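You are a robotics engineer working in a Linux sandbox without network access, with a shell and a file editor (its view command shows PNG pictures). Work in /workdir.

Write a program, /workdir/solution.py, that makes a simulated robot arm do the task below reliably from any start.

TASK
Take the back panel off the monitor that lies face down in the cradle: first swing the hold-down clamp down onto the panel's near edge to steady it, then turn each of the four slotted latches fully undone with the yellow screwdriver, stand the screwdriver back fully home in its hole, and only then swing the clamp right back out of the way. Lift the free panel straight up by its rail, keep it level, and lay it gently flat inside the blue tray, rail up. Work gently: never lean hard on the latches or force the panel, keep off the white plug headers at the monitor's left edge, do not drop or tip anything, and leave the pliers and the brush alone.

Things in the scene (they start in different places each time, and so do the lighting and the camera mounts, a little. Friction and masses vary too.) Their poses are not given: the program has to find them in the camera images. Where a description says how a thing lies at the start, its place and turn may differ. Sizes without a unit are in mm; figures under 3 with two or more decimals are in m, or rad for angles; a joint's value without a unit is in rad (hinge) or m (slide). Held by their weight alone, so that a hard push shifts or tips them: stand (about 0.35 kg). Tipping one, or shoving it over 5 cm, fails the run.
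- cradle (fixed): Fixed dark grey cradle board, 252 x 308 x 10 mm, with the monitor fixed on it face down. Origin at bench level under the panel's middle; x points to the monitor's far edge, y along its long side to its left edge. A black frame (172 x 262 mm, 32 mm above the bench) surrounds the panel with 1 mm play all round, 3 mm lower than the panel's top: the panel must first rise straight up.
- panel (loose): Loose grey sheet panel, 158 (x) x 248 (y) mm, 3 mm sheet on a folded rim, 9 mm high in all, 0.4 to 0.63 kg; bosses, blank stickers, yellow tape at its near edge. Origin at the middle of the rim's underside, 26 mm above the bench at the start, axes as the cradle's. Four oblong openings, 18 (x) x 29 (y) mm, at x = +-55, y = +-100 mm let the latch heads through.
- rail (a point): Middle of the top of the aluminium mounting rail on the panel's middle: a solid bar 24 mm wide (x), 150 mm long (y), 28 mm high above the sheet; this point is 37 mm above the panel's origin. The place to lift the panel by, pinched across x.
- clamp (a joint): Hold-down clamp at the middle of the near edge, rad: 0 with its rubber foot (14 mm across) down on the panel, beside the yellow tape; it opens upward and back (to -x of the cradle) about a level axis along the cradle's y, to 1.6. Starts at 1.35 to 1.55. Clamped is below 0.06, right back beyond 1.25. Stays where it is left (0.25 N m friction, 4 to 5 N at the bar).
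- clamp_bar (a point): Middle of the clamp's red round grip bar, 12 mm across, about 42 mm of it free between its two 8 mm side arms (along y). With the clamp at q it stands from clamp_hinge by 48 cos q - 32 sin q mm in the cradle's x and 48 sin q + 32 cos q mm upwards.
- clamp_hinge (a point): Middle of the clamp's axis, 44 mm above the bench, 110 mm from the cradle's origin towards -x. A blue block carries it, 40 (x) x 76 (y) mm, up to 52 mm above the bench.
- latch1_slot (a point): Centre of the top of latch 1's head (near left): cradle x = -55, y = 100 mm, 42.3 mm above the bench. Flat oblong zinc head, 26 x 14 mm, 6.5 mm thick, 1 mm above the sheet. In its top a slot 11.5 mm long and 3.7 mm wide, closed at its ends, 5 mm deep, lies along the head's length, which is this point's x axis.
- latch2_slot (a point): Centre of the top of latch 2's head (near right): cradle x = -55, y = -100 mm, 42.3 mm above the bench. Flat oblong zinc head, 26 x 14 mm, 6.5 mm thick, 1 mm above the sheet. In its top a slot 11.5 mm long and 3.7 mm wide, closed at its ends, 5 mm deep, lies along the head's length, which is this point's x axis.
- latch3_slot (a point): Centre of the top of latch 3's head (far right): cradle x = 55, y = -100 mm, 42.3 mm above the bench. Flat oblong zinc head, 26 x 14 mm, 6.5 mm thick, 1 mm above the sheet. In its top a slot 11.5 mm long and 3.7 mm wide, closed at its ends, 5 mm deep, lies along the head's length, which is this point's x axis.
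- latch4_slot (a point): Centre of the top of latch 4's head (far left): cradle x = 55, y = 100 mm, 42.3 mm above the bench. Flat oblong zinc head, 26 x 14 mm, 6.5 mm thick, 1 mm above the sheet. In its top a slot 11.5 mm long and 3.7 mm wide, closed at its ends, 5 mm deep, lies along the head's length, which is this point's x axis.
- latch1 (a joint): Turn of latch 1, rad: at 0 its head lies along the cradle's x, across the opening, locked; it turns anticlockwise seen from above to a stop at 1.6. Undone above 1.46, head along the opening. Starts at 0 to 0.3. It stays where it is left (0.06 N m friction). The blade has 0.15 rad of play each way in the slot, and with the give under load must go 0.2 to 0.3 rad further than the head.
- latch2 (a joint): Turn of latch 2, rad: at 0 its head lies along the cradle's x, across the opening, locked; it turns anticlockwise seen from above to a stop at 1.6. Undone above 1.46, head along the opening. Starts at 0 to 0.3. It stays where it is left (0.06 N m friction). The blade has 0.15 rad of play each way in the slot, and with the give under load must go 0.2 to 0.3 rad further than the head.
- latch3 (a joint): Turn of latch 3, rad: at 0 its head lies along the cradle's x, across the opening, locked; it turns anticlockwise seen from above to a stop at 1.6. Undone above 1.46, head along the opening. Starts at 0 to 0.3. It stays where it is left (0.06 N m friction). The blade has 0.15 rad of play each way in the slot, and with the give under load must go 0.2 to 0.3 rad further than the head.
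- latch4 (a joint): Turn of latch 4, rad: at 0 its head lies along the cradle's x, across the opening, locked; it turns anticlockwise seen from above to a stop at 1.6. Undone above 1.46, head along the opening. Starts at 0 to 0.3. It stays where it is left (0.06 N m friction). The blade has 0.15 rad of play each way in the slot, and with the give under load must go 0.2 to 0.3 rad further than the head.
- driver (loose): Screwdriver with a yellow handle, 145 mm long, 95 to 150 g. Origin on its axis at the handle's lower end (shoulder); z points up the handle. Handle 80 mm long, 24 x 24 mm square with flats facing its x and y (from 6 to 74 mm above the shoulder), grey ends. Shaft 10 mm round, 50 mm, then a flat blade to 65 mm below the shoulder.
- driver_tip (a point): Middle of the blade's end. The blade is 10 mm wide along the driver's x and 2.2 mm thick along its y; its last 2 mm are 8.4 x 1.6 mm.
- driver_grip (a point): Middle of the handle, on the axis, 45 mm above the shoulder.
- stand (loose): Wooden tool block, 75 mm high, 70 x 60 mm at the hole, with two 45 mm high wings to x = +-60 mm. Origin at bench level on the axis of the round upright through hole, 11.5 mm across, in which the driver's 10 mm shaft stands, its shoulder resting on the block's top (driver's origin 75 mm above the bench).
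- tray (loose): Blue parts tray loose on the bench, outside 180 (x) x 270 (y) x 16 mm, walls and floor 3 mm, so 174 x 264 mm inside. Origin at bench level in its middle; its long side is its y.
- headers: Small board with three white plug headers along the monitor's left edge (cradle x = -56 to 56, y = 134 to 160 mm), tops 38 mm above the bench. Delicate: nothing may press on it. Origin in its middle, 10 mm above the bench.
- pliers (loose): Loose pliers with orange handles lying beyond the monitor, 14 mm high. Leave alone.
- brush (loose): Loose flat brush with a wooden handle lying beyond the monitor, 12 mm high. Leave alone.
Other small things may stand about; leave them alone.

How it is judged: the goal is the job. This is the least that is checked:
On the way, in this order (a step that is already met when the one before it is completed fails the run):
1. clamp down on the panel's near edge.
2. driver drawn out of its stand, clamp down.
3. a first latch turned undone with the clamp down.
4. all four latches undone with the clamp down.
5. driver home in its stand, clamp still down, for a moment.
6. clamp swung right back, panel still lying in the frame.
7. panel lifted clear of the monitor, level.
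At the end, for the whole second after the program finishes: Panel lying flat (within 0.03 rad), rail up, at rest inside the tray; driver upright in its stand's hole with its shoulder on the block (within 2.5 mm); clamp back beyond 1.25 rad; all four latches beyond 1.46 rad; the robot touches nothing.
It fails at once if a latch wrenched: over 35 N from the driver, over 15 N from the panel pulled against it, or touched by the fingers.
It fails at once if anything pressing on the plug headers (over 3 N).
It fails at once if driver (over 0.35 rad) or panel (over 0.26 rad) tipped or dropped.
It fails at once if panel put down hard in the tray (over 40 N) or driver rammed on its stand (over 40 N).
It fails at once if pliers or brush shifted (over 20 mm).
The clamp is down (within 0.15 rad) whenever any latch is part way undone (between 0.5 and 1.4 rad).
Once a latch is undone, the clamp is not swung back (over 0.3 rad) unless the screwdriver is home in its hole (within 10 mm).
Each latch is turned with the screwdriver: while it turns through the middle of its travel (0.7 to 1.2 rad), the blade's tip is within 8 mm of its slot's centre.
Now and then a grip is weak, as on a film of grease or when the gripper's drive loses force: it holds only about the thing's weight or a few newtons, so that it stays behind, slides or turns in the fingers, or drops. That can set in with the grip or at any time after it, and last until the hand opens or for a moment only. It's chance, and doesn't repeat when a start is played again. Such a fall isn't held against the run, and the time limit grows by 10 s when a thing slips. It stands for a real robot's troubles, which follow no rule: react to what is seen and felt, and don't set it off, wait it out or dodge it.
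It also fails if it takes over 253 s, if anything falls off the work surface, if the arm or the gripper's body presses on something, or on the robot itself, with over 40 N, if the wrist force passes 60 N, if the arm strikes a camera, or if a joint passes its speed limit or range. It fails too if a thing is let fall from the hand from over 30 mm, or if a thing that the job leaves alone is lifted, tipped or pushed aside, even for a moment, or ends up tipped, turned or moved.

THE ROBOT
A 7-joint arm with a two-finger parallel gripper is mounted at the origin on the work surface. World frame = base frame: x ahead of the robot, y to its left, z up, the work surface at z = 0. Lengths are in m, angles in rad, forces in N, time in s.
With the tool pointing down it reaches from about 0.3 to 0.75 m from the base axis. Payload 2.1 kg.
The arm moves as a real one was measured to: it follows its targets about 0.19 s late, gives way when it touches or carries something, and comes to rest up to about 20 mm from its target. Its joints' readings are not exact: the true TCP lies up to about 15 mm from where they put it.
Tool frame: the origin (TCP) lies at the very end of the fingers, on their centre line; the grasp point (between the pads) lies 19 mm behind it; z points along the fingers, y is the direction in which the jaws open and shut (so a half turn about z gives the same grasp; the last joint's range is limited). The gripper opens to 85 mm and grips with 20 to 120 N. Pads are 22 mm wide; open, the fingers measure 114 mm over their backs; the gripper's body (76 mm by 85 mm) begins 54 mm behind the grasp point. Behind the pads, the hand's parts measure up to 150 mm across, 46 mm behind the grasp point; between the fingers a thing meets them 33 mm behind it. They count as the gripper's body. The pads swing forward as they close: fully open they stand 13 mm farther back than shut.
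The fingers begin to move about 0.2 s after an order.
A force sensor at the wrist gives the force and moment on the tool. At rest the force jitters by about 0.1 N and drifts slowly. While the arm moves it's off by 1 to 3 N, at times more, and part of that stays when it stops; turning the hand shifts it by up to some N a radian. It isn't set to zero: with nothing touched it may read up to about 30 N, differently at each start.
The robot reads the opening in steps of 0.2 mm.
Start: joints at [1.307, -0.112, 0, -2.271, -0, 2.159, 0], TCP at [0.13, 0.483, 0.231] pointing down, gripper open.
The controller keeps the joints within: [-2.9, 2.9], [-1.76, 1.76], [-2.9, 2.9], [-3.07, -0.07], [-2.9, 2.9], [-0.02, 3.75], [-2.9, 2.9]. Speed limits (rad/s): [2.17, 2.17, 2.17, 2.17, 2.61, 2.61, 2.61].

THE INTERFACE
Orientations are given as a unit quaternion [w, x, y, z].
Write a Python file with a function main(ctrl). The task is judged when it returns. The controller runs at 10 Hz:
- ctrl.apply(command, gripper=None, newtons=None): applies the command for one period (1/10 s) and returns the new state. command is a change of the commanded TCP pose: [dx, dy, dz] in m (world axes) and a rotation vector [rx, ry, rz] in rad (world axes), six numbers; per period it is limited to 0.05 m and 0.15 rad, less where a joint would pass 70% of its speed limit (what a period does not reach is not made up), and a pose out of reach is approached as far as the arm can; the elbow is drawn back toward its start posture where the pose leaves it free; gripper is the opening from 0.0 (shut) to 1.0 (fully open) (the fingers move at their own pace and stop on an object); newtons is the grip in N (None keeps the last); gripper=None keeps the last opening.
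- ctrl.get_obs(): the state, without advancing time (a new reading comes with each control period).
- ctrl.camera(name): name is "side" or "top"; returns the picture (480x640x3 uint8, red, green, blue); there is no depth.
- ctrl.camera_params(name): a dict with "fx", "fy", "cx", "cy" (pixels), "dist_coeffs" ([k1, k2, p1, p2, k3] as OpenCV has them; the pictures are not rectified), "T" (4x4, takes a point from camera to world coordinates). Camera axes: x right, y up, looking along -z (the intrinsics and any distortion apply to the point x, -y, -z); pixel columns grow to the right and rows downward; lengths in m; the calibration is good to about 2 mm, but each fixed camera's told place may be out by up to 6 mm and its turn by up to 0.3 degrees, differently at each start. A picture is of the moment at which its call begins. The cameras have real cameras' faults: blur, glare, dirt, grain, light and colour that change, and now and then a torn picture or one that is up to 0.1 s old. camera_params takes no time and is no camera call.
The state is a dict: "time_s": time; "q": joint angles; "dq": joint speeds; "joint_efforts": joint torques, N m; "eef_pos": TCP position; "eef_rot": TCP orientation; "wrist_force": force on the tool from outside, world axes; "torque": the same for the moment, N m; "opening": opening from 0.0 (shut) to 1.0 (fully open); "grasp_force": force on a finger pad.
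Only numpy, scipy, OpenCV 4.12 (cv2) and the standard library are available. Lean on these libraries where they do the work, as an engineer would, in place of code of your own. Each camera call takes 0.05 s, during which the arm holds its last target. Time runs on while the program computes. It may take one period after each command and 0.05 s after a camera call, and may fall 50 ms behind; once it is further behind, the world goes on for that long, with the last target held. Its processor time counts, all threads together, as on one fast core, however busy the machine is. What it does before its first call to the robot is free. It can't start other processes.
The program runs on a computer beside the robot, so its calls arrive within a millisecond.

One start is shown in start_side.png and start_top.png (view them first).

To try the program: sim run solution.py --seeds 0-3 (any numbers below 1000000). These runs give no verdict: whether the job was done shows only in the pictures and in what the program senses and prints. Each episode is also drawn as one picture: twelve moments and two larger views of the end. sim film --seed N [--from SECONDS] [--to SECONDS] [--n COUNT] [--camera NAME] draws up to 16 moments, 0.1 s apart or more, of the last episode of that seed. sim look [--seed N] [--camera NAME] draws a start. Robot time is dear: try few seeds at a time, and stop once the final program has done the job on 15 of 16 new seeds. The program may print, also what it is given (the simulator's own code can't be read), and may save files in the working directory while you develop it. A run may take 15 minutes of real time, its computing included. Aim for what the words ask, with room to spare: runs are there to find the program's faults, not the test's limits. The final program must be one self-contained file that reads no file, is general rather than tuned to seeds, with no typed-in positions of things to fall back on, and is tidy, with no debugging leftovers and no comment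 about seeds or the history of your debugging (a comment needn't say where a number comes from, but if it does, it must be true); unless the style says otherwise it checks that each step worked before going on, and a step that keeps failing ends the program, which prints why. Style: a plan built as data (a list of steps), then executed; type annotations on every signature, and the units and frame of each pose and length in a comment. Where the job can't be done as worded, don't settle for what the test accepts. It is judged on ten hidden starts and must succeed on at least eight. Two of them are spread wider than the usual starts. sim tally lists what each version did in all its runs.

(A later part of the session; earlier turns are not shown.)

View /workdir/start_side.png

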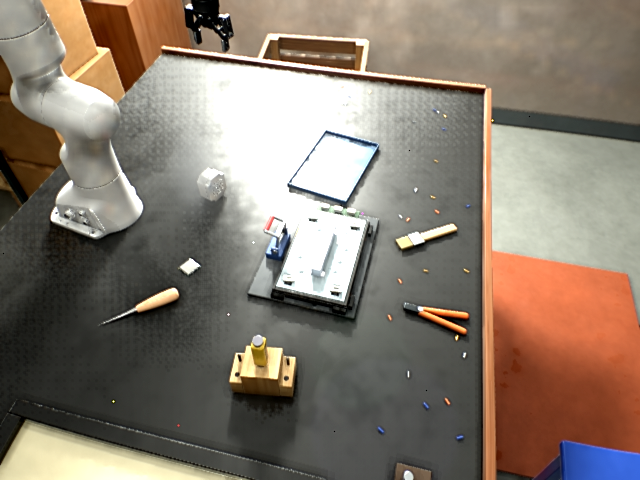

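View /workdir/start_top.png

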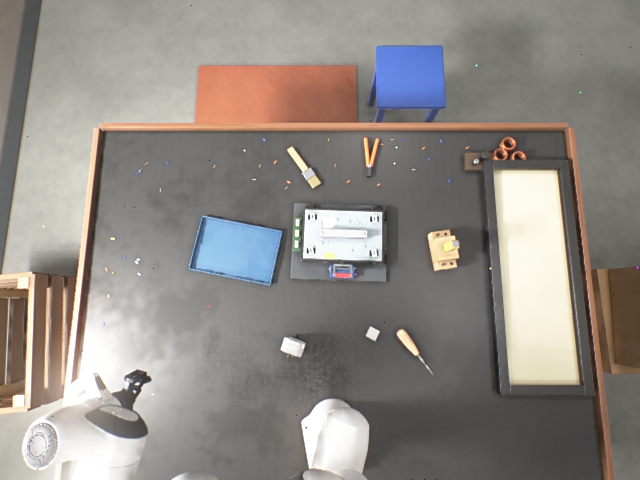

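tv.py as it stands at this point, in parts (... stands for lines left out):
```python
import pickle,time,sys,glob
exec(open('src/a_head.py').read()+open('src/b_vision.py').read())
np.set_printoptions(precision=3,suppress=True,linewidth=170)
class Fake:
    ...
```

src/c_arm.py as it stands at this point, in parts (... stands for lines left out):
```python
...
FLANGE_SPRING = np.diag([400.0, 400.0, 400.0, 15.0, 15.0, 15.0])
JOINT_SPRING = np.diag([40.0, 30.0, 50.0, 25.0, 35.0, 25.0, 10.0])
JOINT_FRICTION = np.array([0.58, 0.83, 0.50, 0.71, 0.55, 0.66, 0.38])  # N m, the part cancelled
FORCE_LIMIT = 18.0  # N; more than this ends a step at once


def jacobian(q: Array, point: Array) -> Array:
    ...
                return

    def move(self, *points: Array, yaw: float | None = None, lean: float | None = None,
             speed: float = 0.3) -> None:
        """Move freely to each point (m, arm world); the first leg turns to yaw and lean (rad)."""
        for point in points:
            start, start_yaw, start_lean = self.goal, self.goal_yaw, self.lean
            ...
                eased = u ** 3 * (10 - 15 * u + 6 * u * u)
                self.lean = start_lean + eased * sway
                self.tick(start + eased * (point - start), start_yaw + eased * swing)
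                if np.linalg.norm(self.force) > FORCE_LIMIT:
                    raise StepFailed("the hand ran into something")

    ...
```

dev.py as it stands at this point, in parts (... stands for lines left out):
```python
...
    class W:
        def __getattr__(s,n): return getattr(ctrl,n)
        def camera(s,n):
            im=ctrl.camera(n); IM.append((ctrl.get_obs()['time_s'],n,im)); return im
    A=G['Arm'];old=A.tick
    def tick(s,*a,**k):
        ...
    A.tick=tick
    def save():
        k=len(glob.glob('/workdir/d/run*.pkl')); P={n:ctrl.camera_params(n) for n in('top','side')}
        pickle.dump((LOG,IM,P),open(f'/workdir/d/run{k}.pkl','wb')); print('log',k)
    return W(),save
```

```bash
cd /workdir; rm d/run6.pkl d/run7.pkl; python3 - <<'E'
s=open('src/b_vision.py').read()
a=s.index('def find(top'); b=s.index('def panel_at')
s=s[:a]+'''def find(top: View, side: View, boxes: list[Box], guesses: list[Array],
         mismatch: Array | None = None) -> Array:
    """The best guess, refined: its place (camera world) in the top and in the side view.

    mismatch is how far the side view's places lie from the top view's, if that is known.
    """
    fits = []
    for guess in guesses:
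        from_top, top_score = fit_near(top, boxes, guess, 0.012)
        if mismatch is None:
            from_side, side_score = fit_near(side, boxes, from_top, 0.021)
        else:
            from_side, side_score = fit_edges(side, boxes, from_top + mismatch, (1,))
        fits.append((top_score * side_score, np.array([from_top, from_side])))
    if not fits:
        raise StepFailed("a thing is not to be seen within reach")
    return max(fits, key=lambda fit: fit[0])[1]


'''+s[b:]
s=s.replace('''    return find(top, side, PANEL, rectangles(top, (1, 1, 1), PANEL_HALF, SHEET_Z, 2))''','''    guesses = [guess for view, count in ((top, 2), (side, 1))
               for guess in rectangles(view, BRIGHT, PANEL_HALF, SHEET_Z, count)]
    return find(top, side, PANEL, guesses)''')
s=s.replace("rectangles(top, (1, 0, 0), PANEL_HALF, 0.025, 2)","rectangles(top, BRIGHT, PANEL_HALF, 0.025, 2)")
a=s.index('def find_tray'); b=s.index('def handle_yaw')
s=s[:a]+'''def find_tray(top: View, side: View, mismatch: Array) -> Array:
    """Place (camera world) of the tray in each view."""
    guesses = [guess for view in (top, side) for guess in rectangles(view, BLUE, TRAY[0][:2], 0.008, 1)]
    return find(top, side, TRAY, guesses, mismatch)


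def find_stand(top: View, side: View, mismatch: Array) -> Array:
    """Place (camera world) of the stand in each view."""
    guesses = [guess for view, tint in ((top, WOODEN), (top, BRIGHT), (side, WOODEN))
               for guess in rectangles(view, tint, (0.06, 0.038), 0.04, 2)]
    return find(top, side, STAND, guesses, mismatch)


'''+s[b:]
s=s.replace("ZOOM = 2","BRIGHT, BLUE, WOODEN = (1, 0, 0), (-1, 0, 1), (1, 0, -1)  # weights of red, green and blue\nZOOM = 2")
open('src/b_vision.py','w').write(s)

s=open('src/c_arm.py').read()
s=s.replace('''             speed: float = 0.3) -> None:
        """Move freely to each point (m, arm world); the first leg turns to yaw and lean (rad)."""''','''             speed: float = 0.3, newtons: float = 18.0) -> None:
        """Move freely to each point (m, arm world); the first leg turns to yaw and lean (rad).

        A force of more than newtons ends the step.
        """''').replace("> FORCE_LIMIT","> newtons").replace("FORCE_LIMIT = 18.0  # N; more than this ends a step at once\n","")
s=s.replace('''    def rise(''','''    def lower(self, point: Array, yaw: float, speed: float = 0.07) -> None:
        """Go level to above a point (m, arm world) at yaw (rad), then warily down to it."""
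        self.move(np.r_[point[:2], self.goal[2]], yaw=yaw, lean=0.0)
        self.hold(0.2)
        self.tare()
        self.move(point, speed=speed, newtons=7.0)
        self.settle(0.001, 1.0)
        self.tare()

    def rise(''')
open('src/c_arm.py','w').write(s)

s=open('src/d_job.py').read()
def rep(a,b):
    global s
    assert a in s,a
    s=s.replace(a,b)
def between(a,b,new):
    global s
    i=s.index(a); j=s.index(b,i); s=s[:i]+new+s[j:]
between('    def reach_clamp','    def close_clamp','''    def reach_clamp(self, point: Array, gap: float) -> None:
        """Come down on a point (m, cradle frame) with the jaws across the bar, gap (m) open."""
        self.arm.set_jaws(gap, 60.0)
        self.arm.rise(self.bench_z + 0.12)
        self.arm.lower(self.at(*point), roomy_yaw(self.cradle[2] + np.pi / 2, self.cradle), 0.15)

    def swing_clamp(self, path: Sequence[Array], newtons: float, pinched: bool) -> bool:
        """Follow a path (m, cradle frame) against the clamp's friction; True if newtons stop it.

        With the bar pinched, the hand gives way across the path and lets the hinge guide it.
        """
        arm = self.arm
        trim, push, stopped = arm.trim.copy(), np.zeros(3), False
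        steps = np.gradient(path, axis=0)
        for i in [*range(len(path)), *[-1] * 5]:
            across = self.along(np.cross(steps[i], Y) / np.linalg.norm(steps[i]))
            push += 0.5 * (-0.6 * arm.force - push)
            push -= pinched * (push @ across) * across
            arm.tick(self.at(*path[i]), push=push, yielding=[across] * pinched)
            stopped = np.linalg.norm(arm.force) > newtons
            if stopped or np.linalg.norm(self.at(*path[-1]) - arm.position) < 0.004:
                break
        dbg(self, 'clamp', stopped, self.local(arm.position) * 1e3, arm.force)  #DBG
        arm.trim = trim
        arm.relax()
        arm.hold(0.3)
        return stopped

''')
rep("self.swing_clamp(path, 15.0)","self.swing_clamp(path, 15.0, pinched=False)")
rep("self.swing_clamp(path, 22.0)","self.swing_clamp(path, 22.0, pinched=True)")
rep("np.arange(self.clamp, 1.52, 0.04)","np.arange(self.clamp, 1.54, 0.04)")
between("        if self.hole is None:\n            self.hole = self.from_camera","        arm.grip(100.0",'''        if self.attempt and 0.025 < arm.gap < 0.036:  # the jaws met the handle's corners
            self.handle_yaw += 0.3 * self.attempt * (-1) ** self.attempt
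        elif self.attempt and not 0.018 < arm.gap < 0.036:  # they met something else, or nothing
            self.locate_driver(*self.stand_back())
        if self.hole is None:
            self.hole = self.from_camera(self.stand_seen[0], STAND_TOP_Z - BLADE_REACH)
        self.handle_yaw = roomy_yaw(self.handle_yaw, self.hole)
        arm.let_go(0.07)
        arm.set_tool(TIP)
        if np.linalg.norm((arm.goal - self.hole)[:2]) > 0.01:
            arm.rise(self.bench_z + TRAVEL_Z - TIP[2])
        arm.lower(self.hole, self.handle_yaw)
''')
rep('''        self.stand_seen = find_stand(top, side, self.mismatch)
        self.tray_seen = find_tray(top, side, self.mismatch)
        self.handle_yaw = handle_yaw((top, side), self.stand_seen)
''','''        self.tray_seen = find_tray(top, side, self.mismatch)
        self.locate_driver(top, side)
''')
rep('''    def look(self)''','''    def stand_back(self) -> tuple[View, View]:
        """Open the hand, take it out of the way and return the top and the side view."""
        arm = self.arm
        arm.let_go(0.055)
        arm.set_tool(np.zeros(3))
        arm.rise(self.bench_z + TRAVEL_Z)
        arm.move(self.park, yaw=arm.goal_yaw + azimuth(self.park) - azimuth(arm.goal), speed=0.4)
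        arm.hold(0.2)
        return View(self.ctrl, "top"), View(self.ctrl, "side")

    def locate_driver(self, top: View, side: View) -> None:
        """Find the stand and the flats of the driver standing in it."""
        self.stand_seen = find_stand(top, side, self.mismatch)
        self.handle_yaw = handle_yaw((top, side), self.stand_seen)
        self.hole = None

    def look(self)''')
rep('''        angle = arm.goal_yaw - self.blade_yaw
        while''','''        angle, started = arm.goal_yaw - self.blade_yaw, self.slot_angles[latch]
        while''')
between("        eased = np.mean","    def sight_driver",'''        for back in (0.1, 0.2, 0.25, 0.25, 0.25):
            turn_to(angle - back)
        dbg(self, 'turned', angle, (self.local(arm.position) - [*LATCHES[latch], HEAD_TOP_Z]) * 1e3, (top - arm.position[2]) * 1e3)  #DBG
        arm.relax()
        arm.rise(self.bench_z + 0.056)
        arm.hold(0.1)
        # The sensor's zero shifts with yaw, so the load is judged against the same yaw in the air.
        arm.move(arm.goal, yaw=self.blade_yaw + angle)
        arm.hold(0.4)
        load = loaded + (np.mean(arm.readings, axis=0) - arm.zero)[5]
        dbg(self, 'load', load)  #DBG
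        if load < 0.025 or angle < 1.78:
            self.slot_angles[latch] = started if load < 0.025 else self.slot_angles[latch]
            raise StepFailed("the blade did not drive the latch all the way")
        self.slots_found[latch] = found

''')
rep('''        arm.held = None
        if arm.gap < 0.018:
            raise GaveUp("the driver has fallen out of the hand")
        eye =''','''        eye =''')
rep('''        arm.held = None
        in_hole =''','''        arm.held = None
        if arm.gap < 0.018:
            if slipped:  # it may have stayed in the stand; drawing it again will tell
                return self.locate_driver(*self.stand_back())
            raise GaveUp("the driver has fallen out of the hand")
        in_hole =''')
rep('''        if arm.gap < 0.018:
            raise GaveUp("the driver has fallen out of the hand")
        if left >= 0.008:''','''        if left >= 0.008 or arm.gap < 0.018:''')
between("        arm.rise(self.bench_z + 0.125)\n        arm.move(np.r_[hold","        arm.grip(110.0",'''        arm.rise(self.bench_z + 0.12)
        arm.lower(hold, roomy_yaw(yaw + np.pi / 2, hold), 0.09)
''')
rep('''        start = arm.position
        for height in''','''        start = arm.position
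        arm.held = (arm.gap, 0.0)  # a weakening grip is no reason to let go in the air
        for height in''')
rep('''            if -arm.force[2] > 12.0 or (height > 0.012 and -arm.force[2] < 2.5):
                arm.move(start)
                raise StepFailed("the panel does not come up")
''','''            weak = arm.obs["grasp_force"] < 50.0 or (height > 0.012 and -arm.force[2] < 2.5)
            if weak or -arm.force[2] > 12.0:
                arm.move(start, speed=0.03)
                raise StepFailed("the grip is weak" if weak else "the panel is caught")
''')
between('''        """Stand back, empty-handed''',"        dbg(self, 'panel'",'''        """Let go and stand back; the panel's place (camera world) and its sheet's height (m)."""
        place, z = find_loose_panel(*self.stand_back(), self.mismatch)
''')
between("        arm.move(np.r_[rest[:2]","\n\n@dataclass",'''        arm.move(np.r_[rest[:2], arm.goal[2]], rest + 0.04 * Z,
                 yaw=roomy_yaw(tray[2] + np.pi / 2, rest), speed=0.25)
        arm.settle()
        arm.move(rest + 0.026 * Z, speed=0.03)
        contact = arm.touch(-Z, 0.034, 0.012, 0.6 * arm.weight)
        for _ in range(4):
            arm.tick(contact, push=-(arm.weight + 1.0) * Z, yielding=[Z])
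        arm.relax()
        dbg(self, 'down', (contact - rest) * 1e3, arm.force, arm.torque)  #DBG
        place, _ = self.survey_panel()
        corners = placed(place, [(x, y, 0.0) for x in PANEL_HALF[0] * np.array([-1, 1])
                                 for y in PANEL_HALF[1] * np.array([-1, 1])])
        overhang = abs((corners - [tray[0], tray[1], 0.0]) @ turn(tray[2]))[:, :2] - TRAY[0][:2]
        felt_floor = contact[2] < rest[2] + 0.004  # then only a gross miss in the picture counts
        if overhang.max() > (0.01 if felt_floor else -0.003):
            raise Slipped("the panel does not lie inside the tray")
''')
rep('Step("draw the driver", Job.draw_driver)','Step("draw the driver", Job.draw_driver, regrip=(PUT_BACK,))')
open('src/d_job.py','w').write(s)
s=open('dev.py').read()
s=s.replace("n,im)); return im","n,im)); return im").replace("pickle.dump((LOG,IM,P)","pickle.dump((LOG,IM[:10]+IM[10:][-40:],P)")
open('dev.py','w').write(s)
E
sh mk.sh
cat > probe0.py <<'E'
import pickle, os
def main(ctrl):
    P={n:ctrl.camera_params(n) for n in ('top','side')}
    I={n:[ctrl.camera(n) for i in range(5)] for n in P}
    k=int(P['top']['T'][0,3]*1e7)+int(P['side']['T'][0,3]*1e7)
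    pickle.dump((P,I,None),open(f'/workdir/d/v{k}.pkl','wb'))
E
sim run probe0.py --seeds 100-147 | tail -1; k=12; for f in d/v*.pkl; do mv $f d/s$k.pkl; k=$((k+1)); done; echo $k
cat > tv2.py <<'E'
from tv import *
from multiprocessing import Pool
def one(k):
    f=Fake(k);t=time.process_time();top,side=View(f,'top'),View(f,'side')
    P=find_panel(top,side);mm=(P[1]-P[0])*[1,1,0];Tr=find_tray(top,side,mm);S=find_stand(top,side,mm);h=handle_yaw((top,side),S);t=time.process_time()-t
    u=[1e3,1e3,1e3]; f=lambda a:np.round(a).astype(int)
    sc=[round(edge_score(v,edges_from(v,b,p[i]),p[i]),1) for b,p in((PANEL,P),(TRAY,Tr),(STAND,S)) for i,v in enumerate((top,side))]
    txt=f"{k} {P[0]} {f((P[1]-P[0])*u)} {Tr[0]} {f((Tr[1]-Tr[0]-mm)*u)} {S[0]} {f((S[1]-S[0]-mm)*u)} h{h-S[0,2]:.2f} c{clamp_angle(top,P[0]):.2f},{clamp_angle(side,P[1]):.2f} {sc} {t:.1f}s"
    r=[crop(top,[(PANEL,P[0]),(TRAY,Tr[0]),(STAND,S[0])],[.5,0,0],330,320),np.vstack([crop(v,[(HANDLE,np.r_[S[i,:2],h])],[*S[i,:2],.115],(28,48)[i],160) for i,v in enumerate((top,side))])]
    return txt,np.hstack(r)[:]
if __name__=='__main__':
    cv2.setNumThreads(0); R=Pool(4).map(one,range(60)); print('\n'.join(r[0] for r in R))
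    for n,a in enumerate((12,36)): cv2.imwrite(f'd/g{n}.png',np.vstack([np.hstack([r[1] for r in R[i:i+4]]) for i in range(a,a+24,4)])[...,::-1])
E
OMP_NUM_THREADS=1 OPENBLAS_NUM_THREADS=1 python3 tv2.py; python3 - <<'E'
import sys; sys.argv=['']
from heads import *
L,G=views(5); top,side=View(G[0][2],'top'),View(G[1][2],'side'); P=find_panel(top,side); print(find_stand(top,side,(P[1]-P[0])*[1,1,0]))
E
```

View /workdir/d/g0.png

View /workdir/d/g1.png

```text
48 run
60
0 [ 0.631 -0.055  0.163] [-6 -1  2] [0.484 0.302 0.449] [ -3  -1 -13] [ 0.611 -0.274  0.224] [-1  1  1] h0.20 c1.56,1.52 [8.8, 6.1, 6.8, 10.1, 7.1, 8.0] 2.6s
1 [0.619 0.047 0.068] [  6 -15  -4] [ 0.572  0.412 -0.828] [ 1 -1 -5] [ 0.562 -0.345  0.176] [1 1 5] h-0.26 c1.42,1.48 [7.8, 6.0, 7.6, 8.3, 6.5, 6.6] 2.1s
2 [ 0.576 -0.035 -0.252] [0 2 5] [ 0.406  0.398 -0.12 ] [-1 -3  0] [ 0.476 -0.302  0.045] [0 1 7] h0.13 c1.52,1.50 [9.0, 8.0, 7.1, 9.5, 7.3, 7.6] 2.1s
3 [ 0.579 -0.113  0.078] [ 2  2 -3] [ 0.529  0.381 -0.61 ] [  2 -10   5] [ 0.496 -0.332 -0.077] [-2  2  3] h0.39 c1.52,1.50 [9.0, 9.8, 7.3, 9.3, 7.4, 8.1] 2.1s
4 [ 0.61  -0.069 -0.565] [ 3 -1  8] [0.434 0.286 0.693] [-5 -2  8] [ 0.466 -0.348  0.275] [ 1 -2 10] h0.52 c1.54,1.58 [10.1, 8.6, 7.6, 8.4, 6.9, 6.5] 2.5s
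5 [ 0.583 -0.11  -0.616] [ 0 -2  7] [ 0.502  0.434 -0.416] [-2  0  2] [ 0.43  -0.325  0.098] [0 1 4] h0.59 c1.54,1.44 [8.3, 4.1, 7.0, 8.1, 6.8, 6.6] 2.1s
6 [ 0.59  -0.158  0.156] [ 4  5 -2] [ 0.615  0.207 -0.942] [ 4 -4 -3] [ 0.568 -0.409 -0.307] [-2  1 -2] h0.59 c1.56,1.50 [9.1, 8.6, 8.1, 8.9, 6.9, 7.3] 2.1s
7 [ 0.551 -0.065  0.449] [-2  1  3] [0.441 0.354 1.193] [ 0 -3 -3] [ 0.582 -0.328  0.187] [ -1   2 -11] h0.39 c1.50,1.54 [9.4, 3.7, 7.5, 8.2, 7.2, 7.3] 2.1s
8 [0.563 0.047 0.321] [  2  -8 -33] [ 0.548  0.376 -1.606] [ 0 -4  4] [ 0.537 -0.415 -0.169] [ -4   6 -10] h0.65 c1.44,1.54 [8.9, 4.0, 6.8, 8.7, 6.6, 7.5] 2.7s
9 [ 0.643 -0.011  0.011] [-12   1  13] [0.456 0.393 0.353] [ 0 -3  8] [ 0.568 -0.329 -0.014] [ 3 -1  9] h0.52 c1.46,1.52 [6.5, 7.1, 7.9, 8.9, 6.3, 7.5] 2.3s
10 [ 0.588 -0.075 -0.446] [-1  9  4] [ 0.619  0.367 -1.382] [-5  1  5] [ 0.429 -0.418  0.217] [ 0 -3 16] h0.52 c1.48,1.56 [10.0, 7.6, 7.7, 8.3, 7.1, 6.2] 2.1s
11 [ 0.576 -0.114 -0.454] [7 0 1] [ 0.407  0.264 -0.875] [1 1 3] [ 0.376 -0.267 -0.093] [-1  1 11] h-0.72 c1.52,1.54 [5.9, 5.6, 5.5, 8.5, 5.5, 7.0] 2.1s
12 [ 0.565 -0.09  -0.054] [10 -4 -2] [ 0.557  0.433 -1.06 ] [-2 -4  4] [ 0.468 -0.395 -0.32 ] [ 0  0 -7] h0.59 c1.52,1.50 [9.0, 7.3, 6.5, 11.6, 6.4, 7.2] 2.6s
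13 [ 0.581 -0.044 -0.027] [-8 -6 -2] [ 0.54   0.347 -1.041] [-2 -1 -5] [ 0.474 -0.281  0.307] [-1  0 12] h0.20 c1.44,1.46 [8.9, 8.3, 7.8, 6.3, 7.0, 6.1] 2.1s
14 [ 0.581 -0.033  0.504] [ 3 -2  1] [ 0.455  0.38  -1.445] [ 2 -6  1] [ 0.398 -0.293  0.095] [2 1 3] h-0.26 c1.44,1.44 [9.2, 8.1, 6.8, 8.0, 6.7, 7.3] 2.0s
15 [ 0.609 -0.162 -0.161] [ 1 -3  9] [ 0.521  0.271 -0.244] [ 1 -2  7] [ 0.418 -0.402 -0.147] [-1 -2 -3] h-0.72 c1.52,1.56 [8.3, 8.1, 5.1, 6.5, 5.9, 6.9] 2.0s
16 [0.544 0.01  0.47 ] [ 2 12 -5] [ 0.364  0.385 -0.319] [ 0  0 -7] [ 0.528 -0.257  0.049] [ -2   1 -11] h-0.33 c1.50,1.52 [9.4, 8.5, 7.4, 7.8, 7.2, 7.2] 2.1s
17 [ 0.615 -0.061 -0.224] [  1 -10  -5] [0.44  0.375 0.505] [  1  -3 -17] [ 0.557 -0.414 -0.311] [-1  1 -7] h0.72 c1.46,1.46 [9.2, 9.3, 7.5, 9.7, 6.5, 5.9] 2.1s
18 [0.412 0.421 0.842] [ -3 -28 -10] [0.421 0.434 0.845] [ 3  4 -1] [ 0.433 -0.423  0.033] [-3  7  9] h-0.13 c0.90,1.42 [4.1, 3.7, 8.1, 6.4, 7.0, 5.4] 2.1s
19 [ 0.587  0.036 -0.131] [ 17 -13   6] [0.449 0.421 1.057] [0 8 4] [ 0.606 -0.296  0.026] [-1  9 -4] h0.13 c1.50,1.50 [9.2, 5.9, 6.7, 11.7, 6.7, 6.8] 2.1s
20 [ 0.591 -0.065 -0.127] [-8  9  3] [ 0.513  0.293 -1.557] [ 1  1 -2] [ 0.596 -0.363  0.336] [ 0 -1  4] h0.07 c1.40,1.42 [9.4, 7.6, 7.4, 8.4, 7.4, 7.6] 2.0s
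21 [ 0.624 -0.033  0.083] [ -5 -10   6] [0.443 0.292 0.358] [ 1 -1 -1] [ 0.517 -0.35  -0.326] [-1 -1 11] h-0.33 c1.42,1.32 [9.2, 3.8, 7.3, 7.6, 7.0, 5.1] 2.2s
22 [ 0.612 -0.033 -0.481] [ 5  2 -5] [ 0.557  0.432 -0.027] [ -3  -5 -10] [ 0.481 -0.285  0.069] [-2  2 10] h-0.13 c1.44,1.46 [7.7, 7.2, 4.2, 7.9, 6.0, 7.0] 2.1s
23 [ 0.584 -0.094 -0.006] [-2  1  2] [0.492 0.283 0.613] [ 0 -3  2] [ 0.46  -0.319  0.198] [-1  1  4] h0.59 c1.56,1.50 [8.5, 3.2, 7.7, 6.2, 6.8, 6.1] 2.1s
24 [ 0.569 -0.068 -0.019] [-6 -4  7] [0.439 0.301 0.757] [-3 -5  8] [ 0.579 -0.282  0.006] [ 0  0 -5] h-0.07 c1.48,1.50 [9.0, 10.0, 7.6, 8.6, 7.0, 7.0] 2.1s
25 [ 0.596 -0.08  -0.158] [-4  1  3] [ 0.452  0.282 -0.759] [ 2  0 -4] [ 0.533 -0.369  0.284] [1 0 6] h0.26 c1.42,1.56 [7.5, 6.8, 5.6, 7.6, 6.2, 7.7] 2.0s
26 [0.589 0.047 0.147] [ 2 -8  4] [ 0.561  0.448 -1.027] [ 0 -5  5] [ 0.447 -0.417 -0.239] [  3   2 -14] h-0.13 c1.46,1.36 [8.2, 3.2, 5.6, 10.3, 5.8, 7.5] 2.1s
27 [0.575 0.038 0.109] [-9  1  2] [0.445 0.447 0.391] [-3  2 -4] [ 0.547 -0.412 -0.01 ] [  2   4 -32] h0.39 c1.34,1.42 [7.8, 7.1, 8.7, 9.8, 6.9, 6.4] 2.1s
28 [ 0.611 -0.192 -0.134] [ 7  4 -6] [0.418 0.243 0.288] [ 2 -1 -2] [ 0.429 -0.433  0.067] [-2  2  1] h0.33 c1.46,1.48 [9.1, 9.1, 7.1, 5.1, 6.9, 5.4] 2.1s
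29 [ 0.636  0.034 -0.041] [ 4  2 -2] [0.359 0.36  0.314] [ 1 -3 -1] [ 0.525 -0.404  0.205] [-2  0 -7] h0.20 c1.44,1.54 [8.8, 6.8, 7.8, 8.3, 7.2, 7.5] 2.1s
30 [ 0.594 -0.047  0.258] [ 5 -8  1] [ 0.371  0.342 -1.379] [ 0 -5  0] [ 0.479 -0.31   0.225] [0 1 6] h-0.39 c1.34,1.38 [9.1, 9.1, 6.8, 7.5, 7.1, 6.9] 2.0s
31 [0.554 0.035 0.581] [ 1 -8 -9] [ 0.362  0.377 -1.203] [-5 -2 14] [ 0.47  -0.325 -0.097] [-6  8  8] h0.26 c1.54,1.60 [9.0, 4.4, 8.0, 6.2, 7.0, 6.9] 2.1s
32 [ 0.627 -0.063  0.041] [10 -1 -4] [ 0.385  0.373 -1.495] [-1 -3 17] [ 0.566 -0.312 -0.327] [ -1   0 -17] h-0.39 c1.52,1.52 [7.2, 7.0, 6.8, 8.1, 6.2, 6.6] 2.1s
33 [ 0.559 -0.081  0.364] [-2  5  2] [0.549 0.391 1.117] [-3 -6  3] [ 0.53  -0.414 -0.189] [1 2 3] h0.46 c1.36,1.36 [9.2, 9.8, 8.1, 7.6, 6.7, 6.7] 2.1s
34 [ 0.563 -0.049 -0.029] [0 7 1] [0.526 0.283 1.391] [-3 -1 13] [ 0.444 -0.268  0.058] [0 0 2] h-0.72 c1.52,1.56 [9.3, 9.3, 7.1, 5.7, 7.2, 6.5] 2.0s
35 [ 0.56  -0.115 -0.223] [11  0 -3] [ 0.445  0.382 -0.528] [ 1 -3 -6] [ 0.467 -0.311 -0.203] [ -2   1 -13] h0.39 c1.50,1.52 [9.1, 9.2, 5.1, 8.4, 6.7, 7.9] 2.1s
36 [0.582 0.019 0.42 ] [  1 -16  -3] [ 0.487  0.323 -0.961] [-7  0 13] [ 0.441 -0.269 -0.102] [-4  8 -8] h0.52 c1.46,0.76 [9.2, 2.6, 7.5, 8.1, 7.1, 5.4] 2.2s
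37 [ 0.61  -0.107 -0.145] [ -7 -20  12] [ 0.634  0.313 -1.305] [  4   0 -22] [ 0.417 -0.332 -0.265] [0 0 2] h0.46 c1.36,1.24 [9.1, 3.7, 6.9, 7.6, 6.9, 4.5] 2.1s
38 [ 0.618  0.018 -0.252] [ 1 14  3] [0.587 0.399 0.998] [3 1 2] [ 0.513 -0.424  0.346] [ 0  1 -4] h0.33 c1.54,1.44 [8.5, 4.6, 7.4, 10.0, 7.0, 7.8] 2.0s
39 [ 0.539 -0.091  0.239] [8 7 6] [0.497 0.412 0.074] [ 3 -4  5] [ 0.415 -0.39   0.177] [ 3 -1 25] h0.52 c1.48,1.46 [8.7, 6.1, 6.3, 8.5, 6.4, 8.0] 2.1s
40 [ 0.573 -0.169 -0.275] [7 6 7] [ 0.471  0.385 -0.586] [-4 -3  6] [ 0.506 -0.403 -0.113] [0 0 4] h0.00 c1.36,1.38 [9.0, 8.3, 7.4, 10.7, 6.9, 7.3] 2.1s
41 [ 0.597 -0.124 -0.111] [ 3 -1 -1] [ 0.501  0.251 -1.449] [ 1 -1 -1] [ 0.467 -0.349 -0.251] [ 0  0 -3] h0.39 c1.44,1.38 [8.0, 4.9, 7.5, 9.8, 6.6, 6.9] 2.1s
42 [ 0.55  -0.153 -0.03 ] [-4 -8  0] [0.472 0.461 0.944] [  7   1 -12] [ 0.482 -0.406  0.174] [0 2 1] h-0.33 c1.56,1.54 [8.5, 9.4, 7.2, 6.4, 7.1, 6.8] 2.1s
43 [ 0.59  -0.071 -0.239] [ 7 -3  0] [0.478 0.303 0.953] [-1 -3 -3] [ 0.373 -0.273  0.249] [0 0 3] h0.46 c1.50,1.50 [9.2, 7.5, 7.0, 11.6, 6.6, 7.3] 2.1s
44 [0.602 0.01  0.079] [ 1 -6 -5] [ 0.431  0.443 -1.189] [ 4 -4 -5] [ 0.588 -0.249 -0.196] [ -2   1 -17] h0.52 c1.56,1.54 [8.9, 8.3, 6.9, 7.8, 6.7, 5.8] 2.1s
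45 [0.63  0.032 0.326] [ 1 -9 -5] [ 0.591  0.399 -0.064] [ 2 -5  0] [ 0.403 -0.266 -0.059] [-1  1  1] h0.65 c1.32,1.38 [9.0, 7.5, 7.0, 9.3, 7.3, 6.9] 2.1s
46 [ 0.565 -0.069 -0.181] [-4 -1  0] [0.407 0.28  1.352] [ 0 -6  0] [ 0.411 -0.285 -0.288] [  0   1 -10] h-0.65 c1.34,1.32 [9.4, 6.8, 7.6, 8.1, 7.0, 6.9] 2.1s
47 [ 0.623 -0.025  0.004] [-1 -5  4] [ 0.499  0.313 -0.869] [ 1 -5  6] [ 0.485 -0.243  0.217] [ 0  0 -1] h0.39 c1.44,1.42 [8.9, 6.3, 7.6, 9.5, 7.4, 6.9] 2.1s
48 [ 0.576 -0.011  0.074] [-1 -7 -7] [ 0.406  0.373 -1.42 ] [ 1 -1 -3] [ 0.561 -0.41   0.02 ] [ 1 -1 -8] h0.20 c1.50,1.52 [8.0, 7.2, 6.8, 6.9, 5.7, 5.4] 2.0s
49 [ 0.606 -0.045 -0.468] [ 5  1 28] [0.512 0.357 0.595] [-5 -3  2] [ 0.535 -0.37   0.335] [-3  4  8] h0.13 c1.42,1.44 [10.0, 4.5, 7.5, 8.9, 6.7, 7.5] 2.2s
50 [ 0.605 -0.107 -0.313] [5 8 1] [0.471 0.308 0.612] [-2 -1  2] [ 0.472 -0.356  0.031] [-1 -1 -5] h0.59 c1.54,1.56 [9.2, 8.7, 6.3, 9.1, 6.9, 6.9] 2.1s
51 [ 0.588 -0.184 -0.522] [ 9 -6  0] [ 0.559  0.238 -0.155] [  1   4 -14] [ 0.391 -0.423  0.003] [   6    6 -166] h0.07 c1.40,1.60 [9.6, 4.6, 7.3, 9.0, 6.8, 4.6] 2.3s
52 [ 0.584 -0.062  0.368] [ 1  0 -3] [ 0.379  0.255 -0.624] [0 0 6] [ 0.381 -0.275  0.034] [ 0 -1 10] h0.39 c1.54,1.62 [9.4, 9.5, 7.8, 7.9, 6.9, 7.3] 2.0s
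53 [ 0.56  -0.05   0.123] [ 4 12  2] [ 0.452  0.338 -0.245] [ 3  0 -4] [ 0.376 -0.338 -0.237] [-1  0 -2] h-0.26 c1.36,1.46 [8.7, 6.6, 7.1, 7.4, 7.5, 6.9] 2.1s
54 [ 0.574 -0.084 -0.351] [  5 -12  -9] [0.515 0.32  0.821] [0 1 0] [ 0.453 -0.42  -0.292] [ 3  0 -8] h-0.59 c1.44,1.60 [9.7, 4.0, 6.9, 7.4, 6.7, 4.4] 2.1s
55 [ 0.565 -0.127 -0.221] [ 5 -3 -4] [0.472 0.363 0.439] [ 2 -7 -5] [ 0.39  -0.414  0.16 ] [-1  2  4] h0.26 c1.54,1.52 [9.5, 8.4, 8.2, 8.9, 7.0, 7.5] 2.3s
56 [ 0.545 -0.088  0.281] [ 7 -5  1] [ 0.484  0.294 -0.986] [ 3 -1  2] [ 0.528 -0.38  -0.125] [0 0 1] h-0.79 c1.54,1.58 [7.4, 10.2, 6.1, 7.8, 5.6, 7.6] 2.0s
57 [0.605 0.01  0.184] [ 5  1 -8] [ 0.381  0.334 -0.941] [  7   1 -11] [ 0.442 -0.288 -0.268] [ -2   3 -16] h0.13 c1.50,1.54 [9.3, 6.2, 7.4, 6.4, 7.1, 6.7] 2.1s
58 [ 0.636 -0.037 -0.159] [-3 -4 -2] [0.512 0.408 0.963] [-1 -7 -1] [ 0.435 -0.27   0.267] [1 2 1] h0.52 c1.40,1.32 [9.6, 5.4, 7.8, 9.8, 6.9, 7.1] 2.3s
59 [0.624 0.054 0.565] [-16   4  -4] [ 0.505  0.449 -1.537] [ 0 -1  9] [ 0.431 -0.335 -0.119] [1 1 3] h0.33 c1.44,1.44 [9.1, 5.6, 7.2, 8.4, 7.2, 7.5] 2.1s
[[ 0.376 -0.267 -0.093]
 [ 0.382 -0.266 -0.084]]
```

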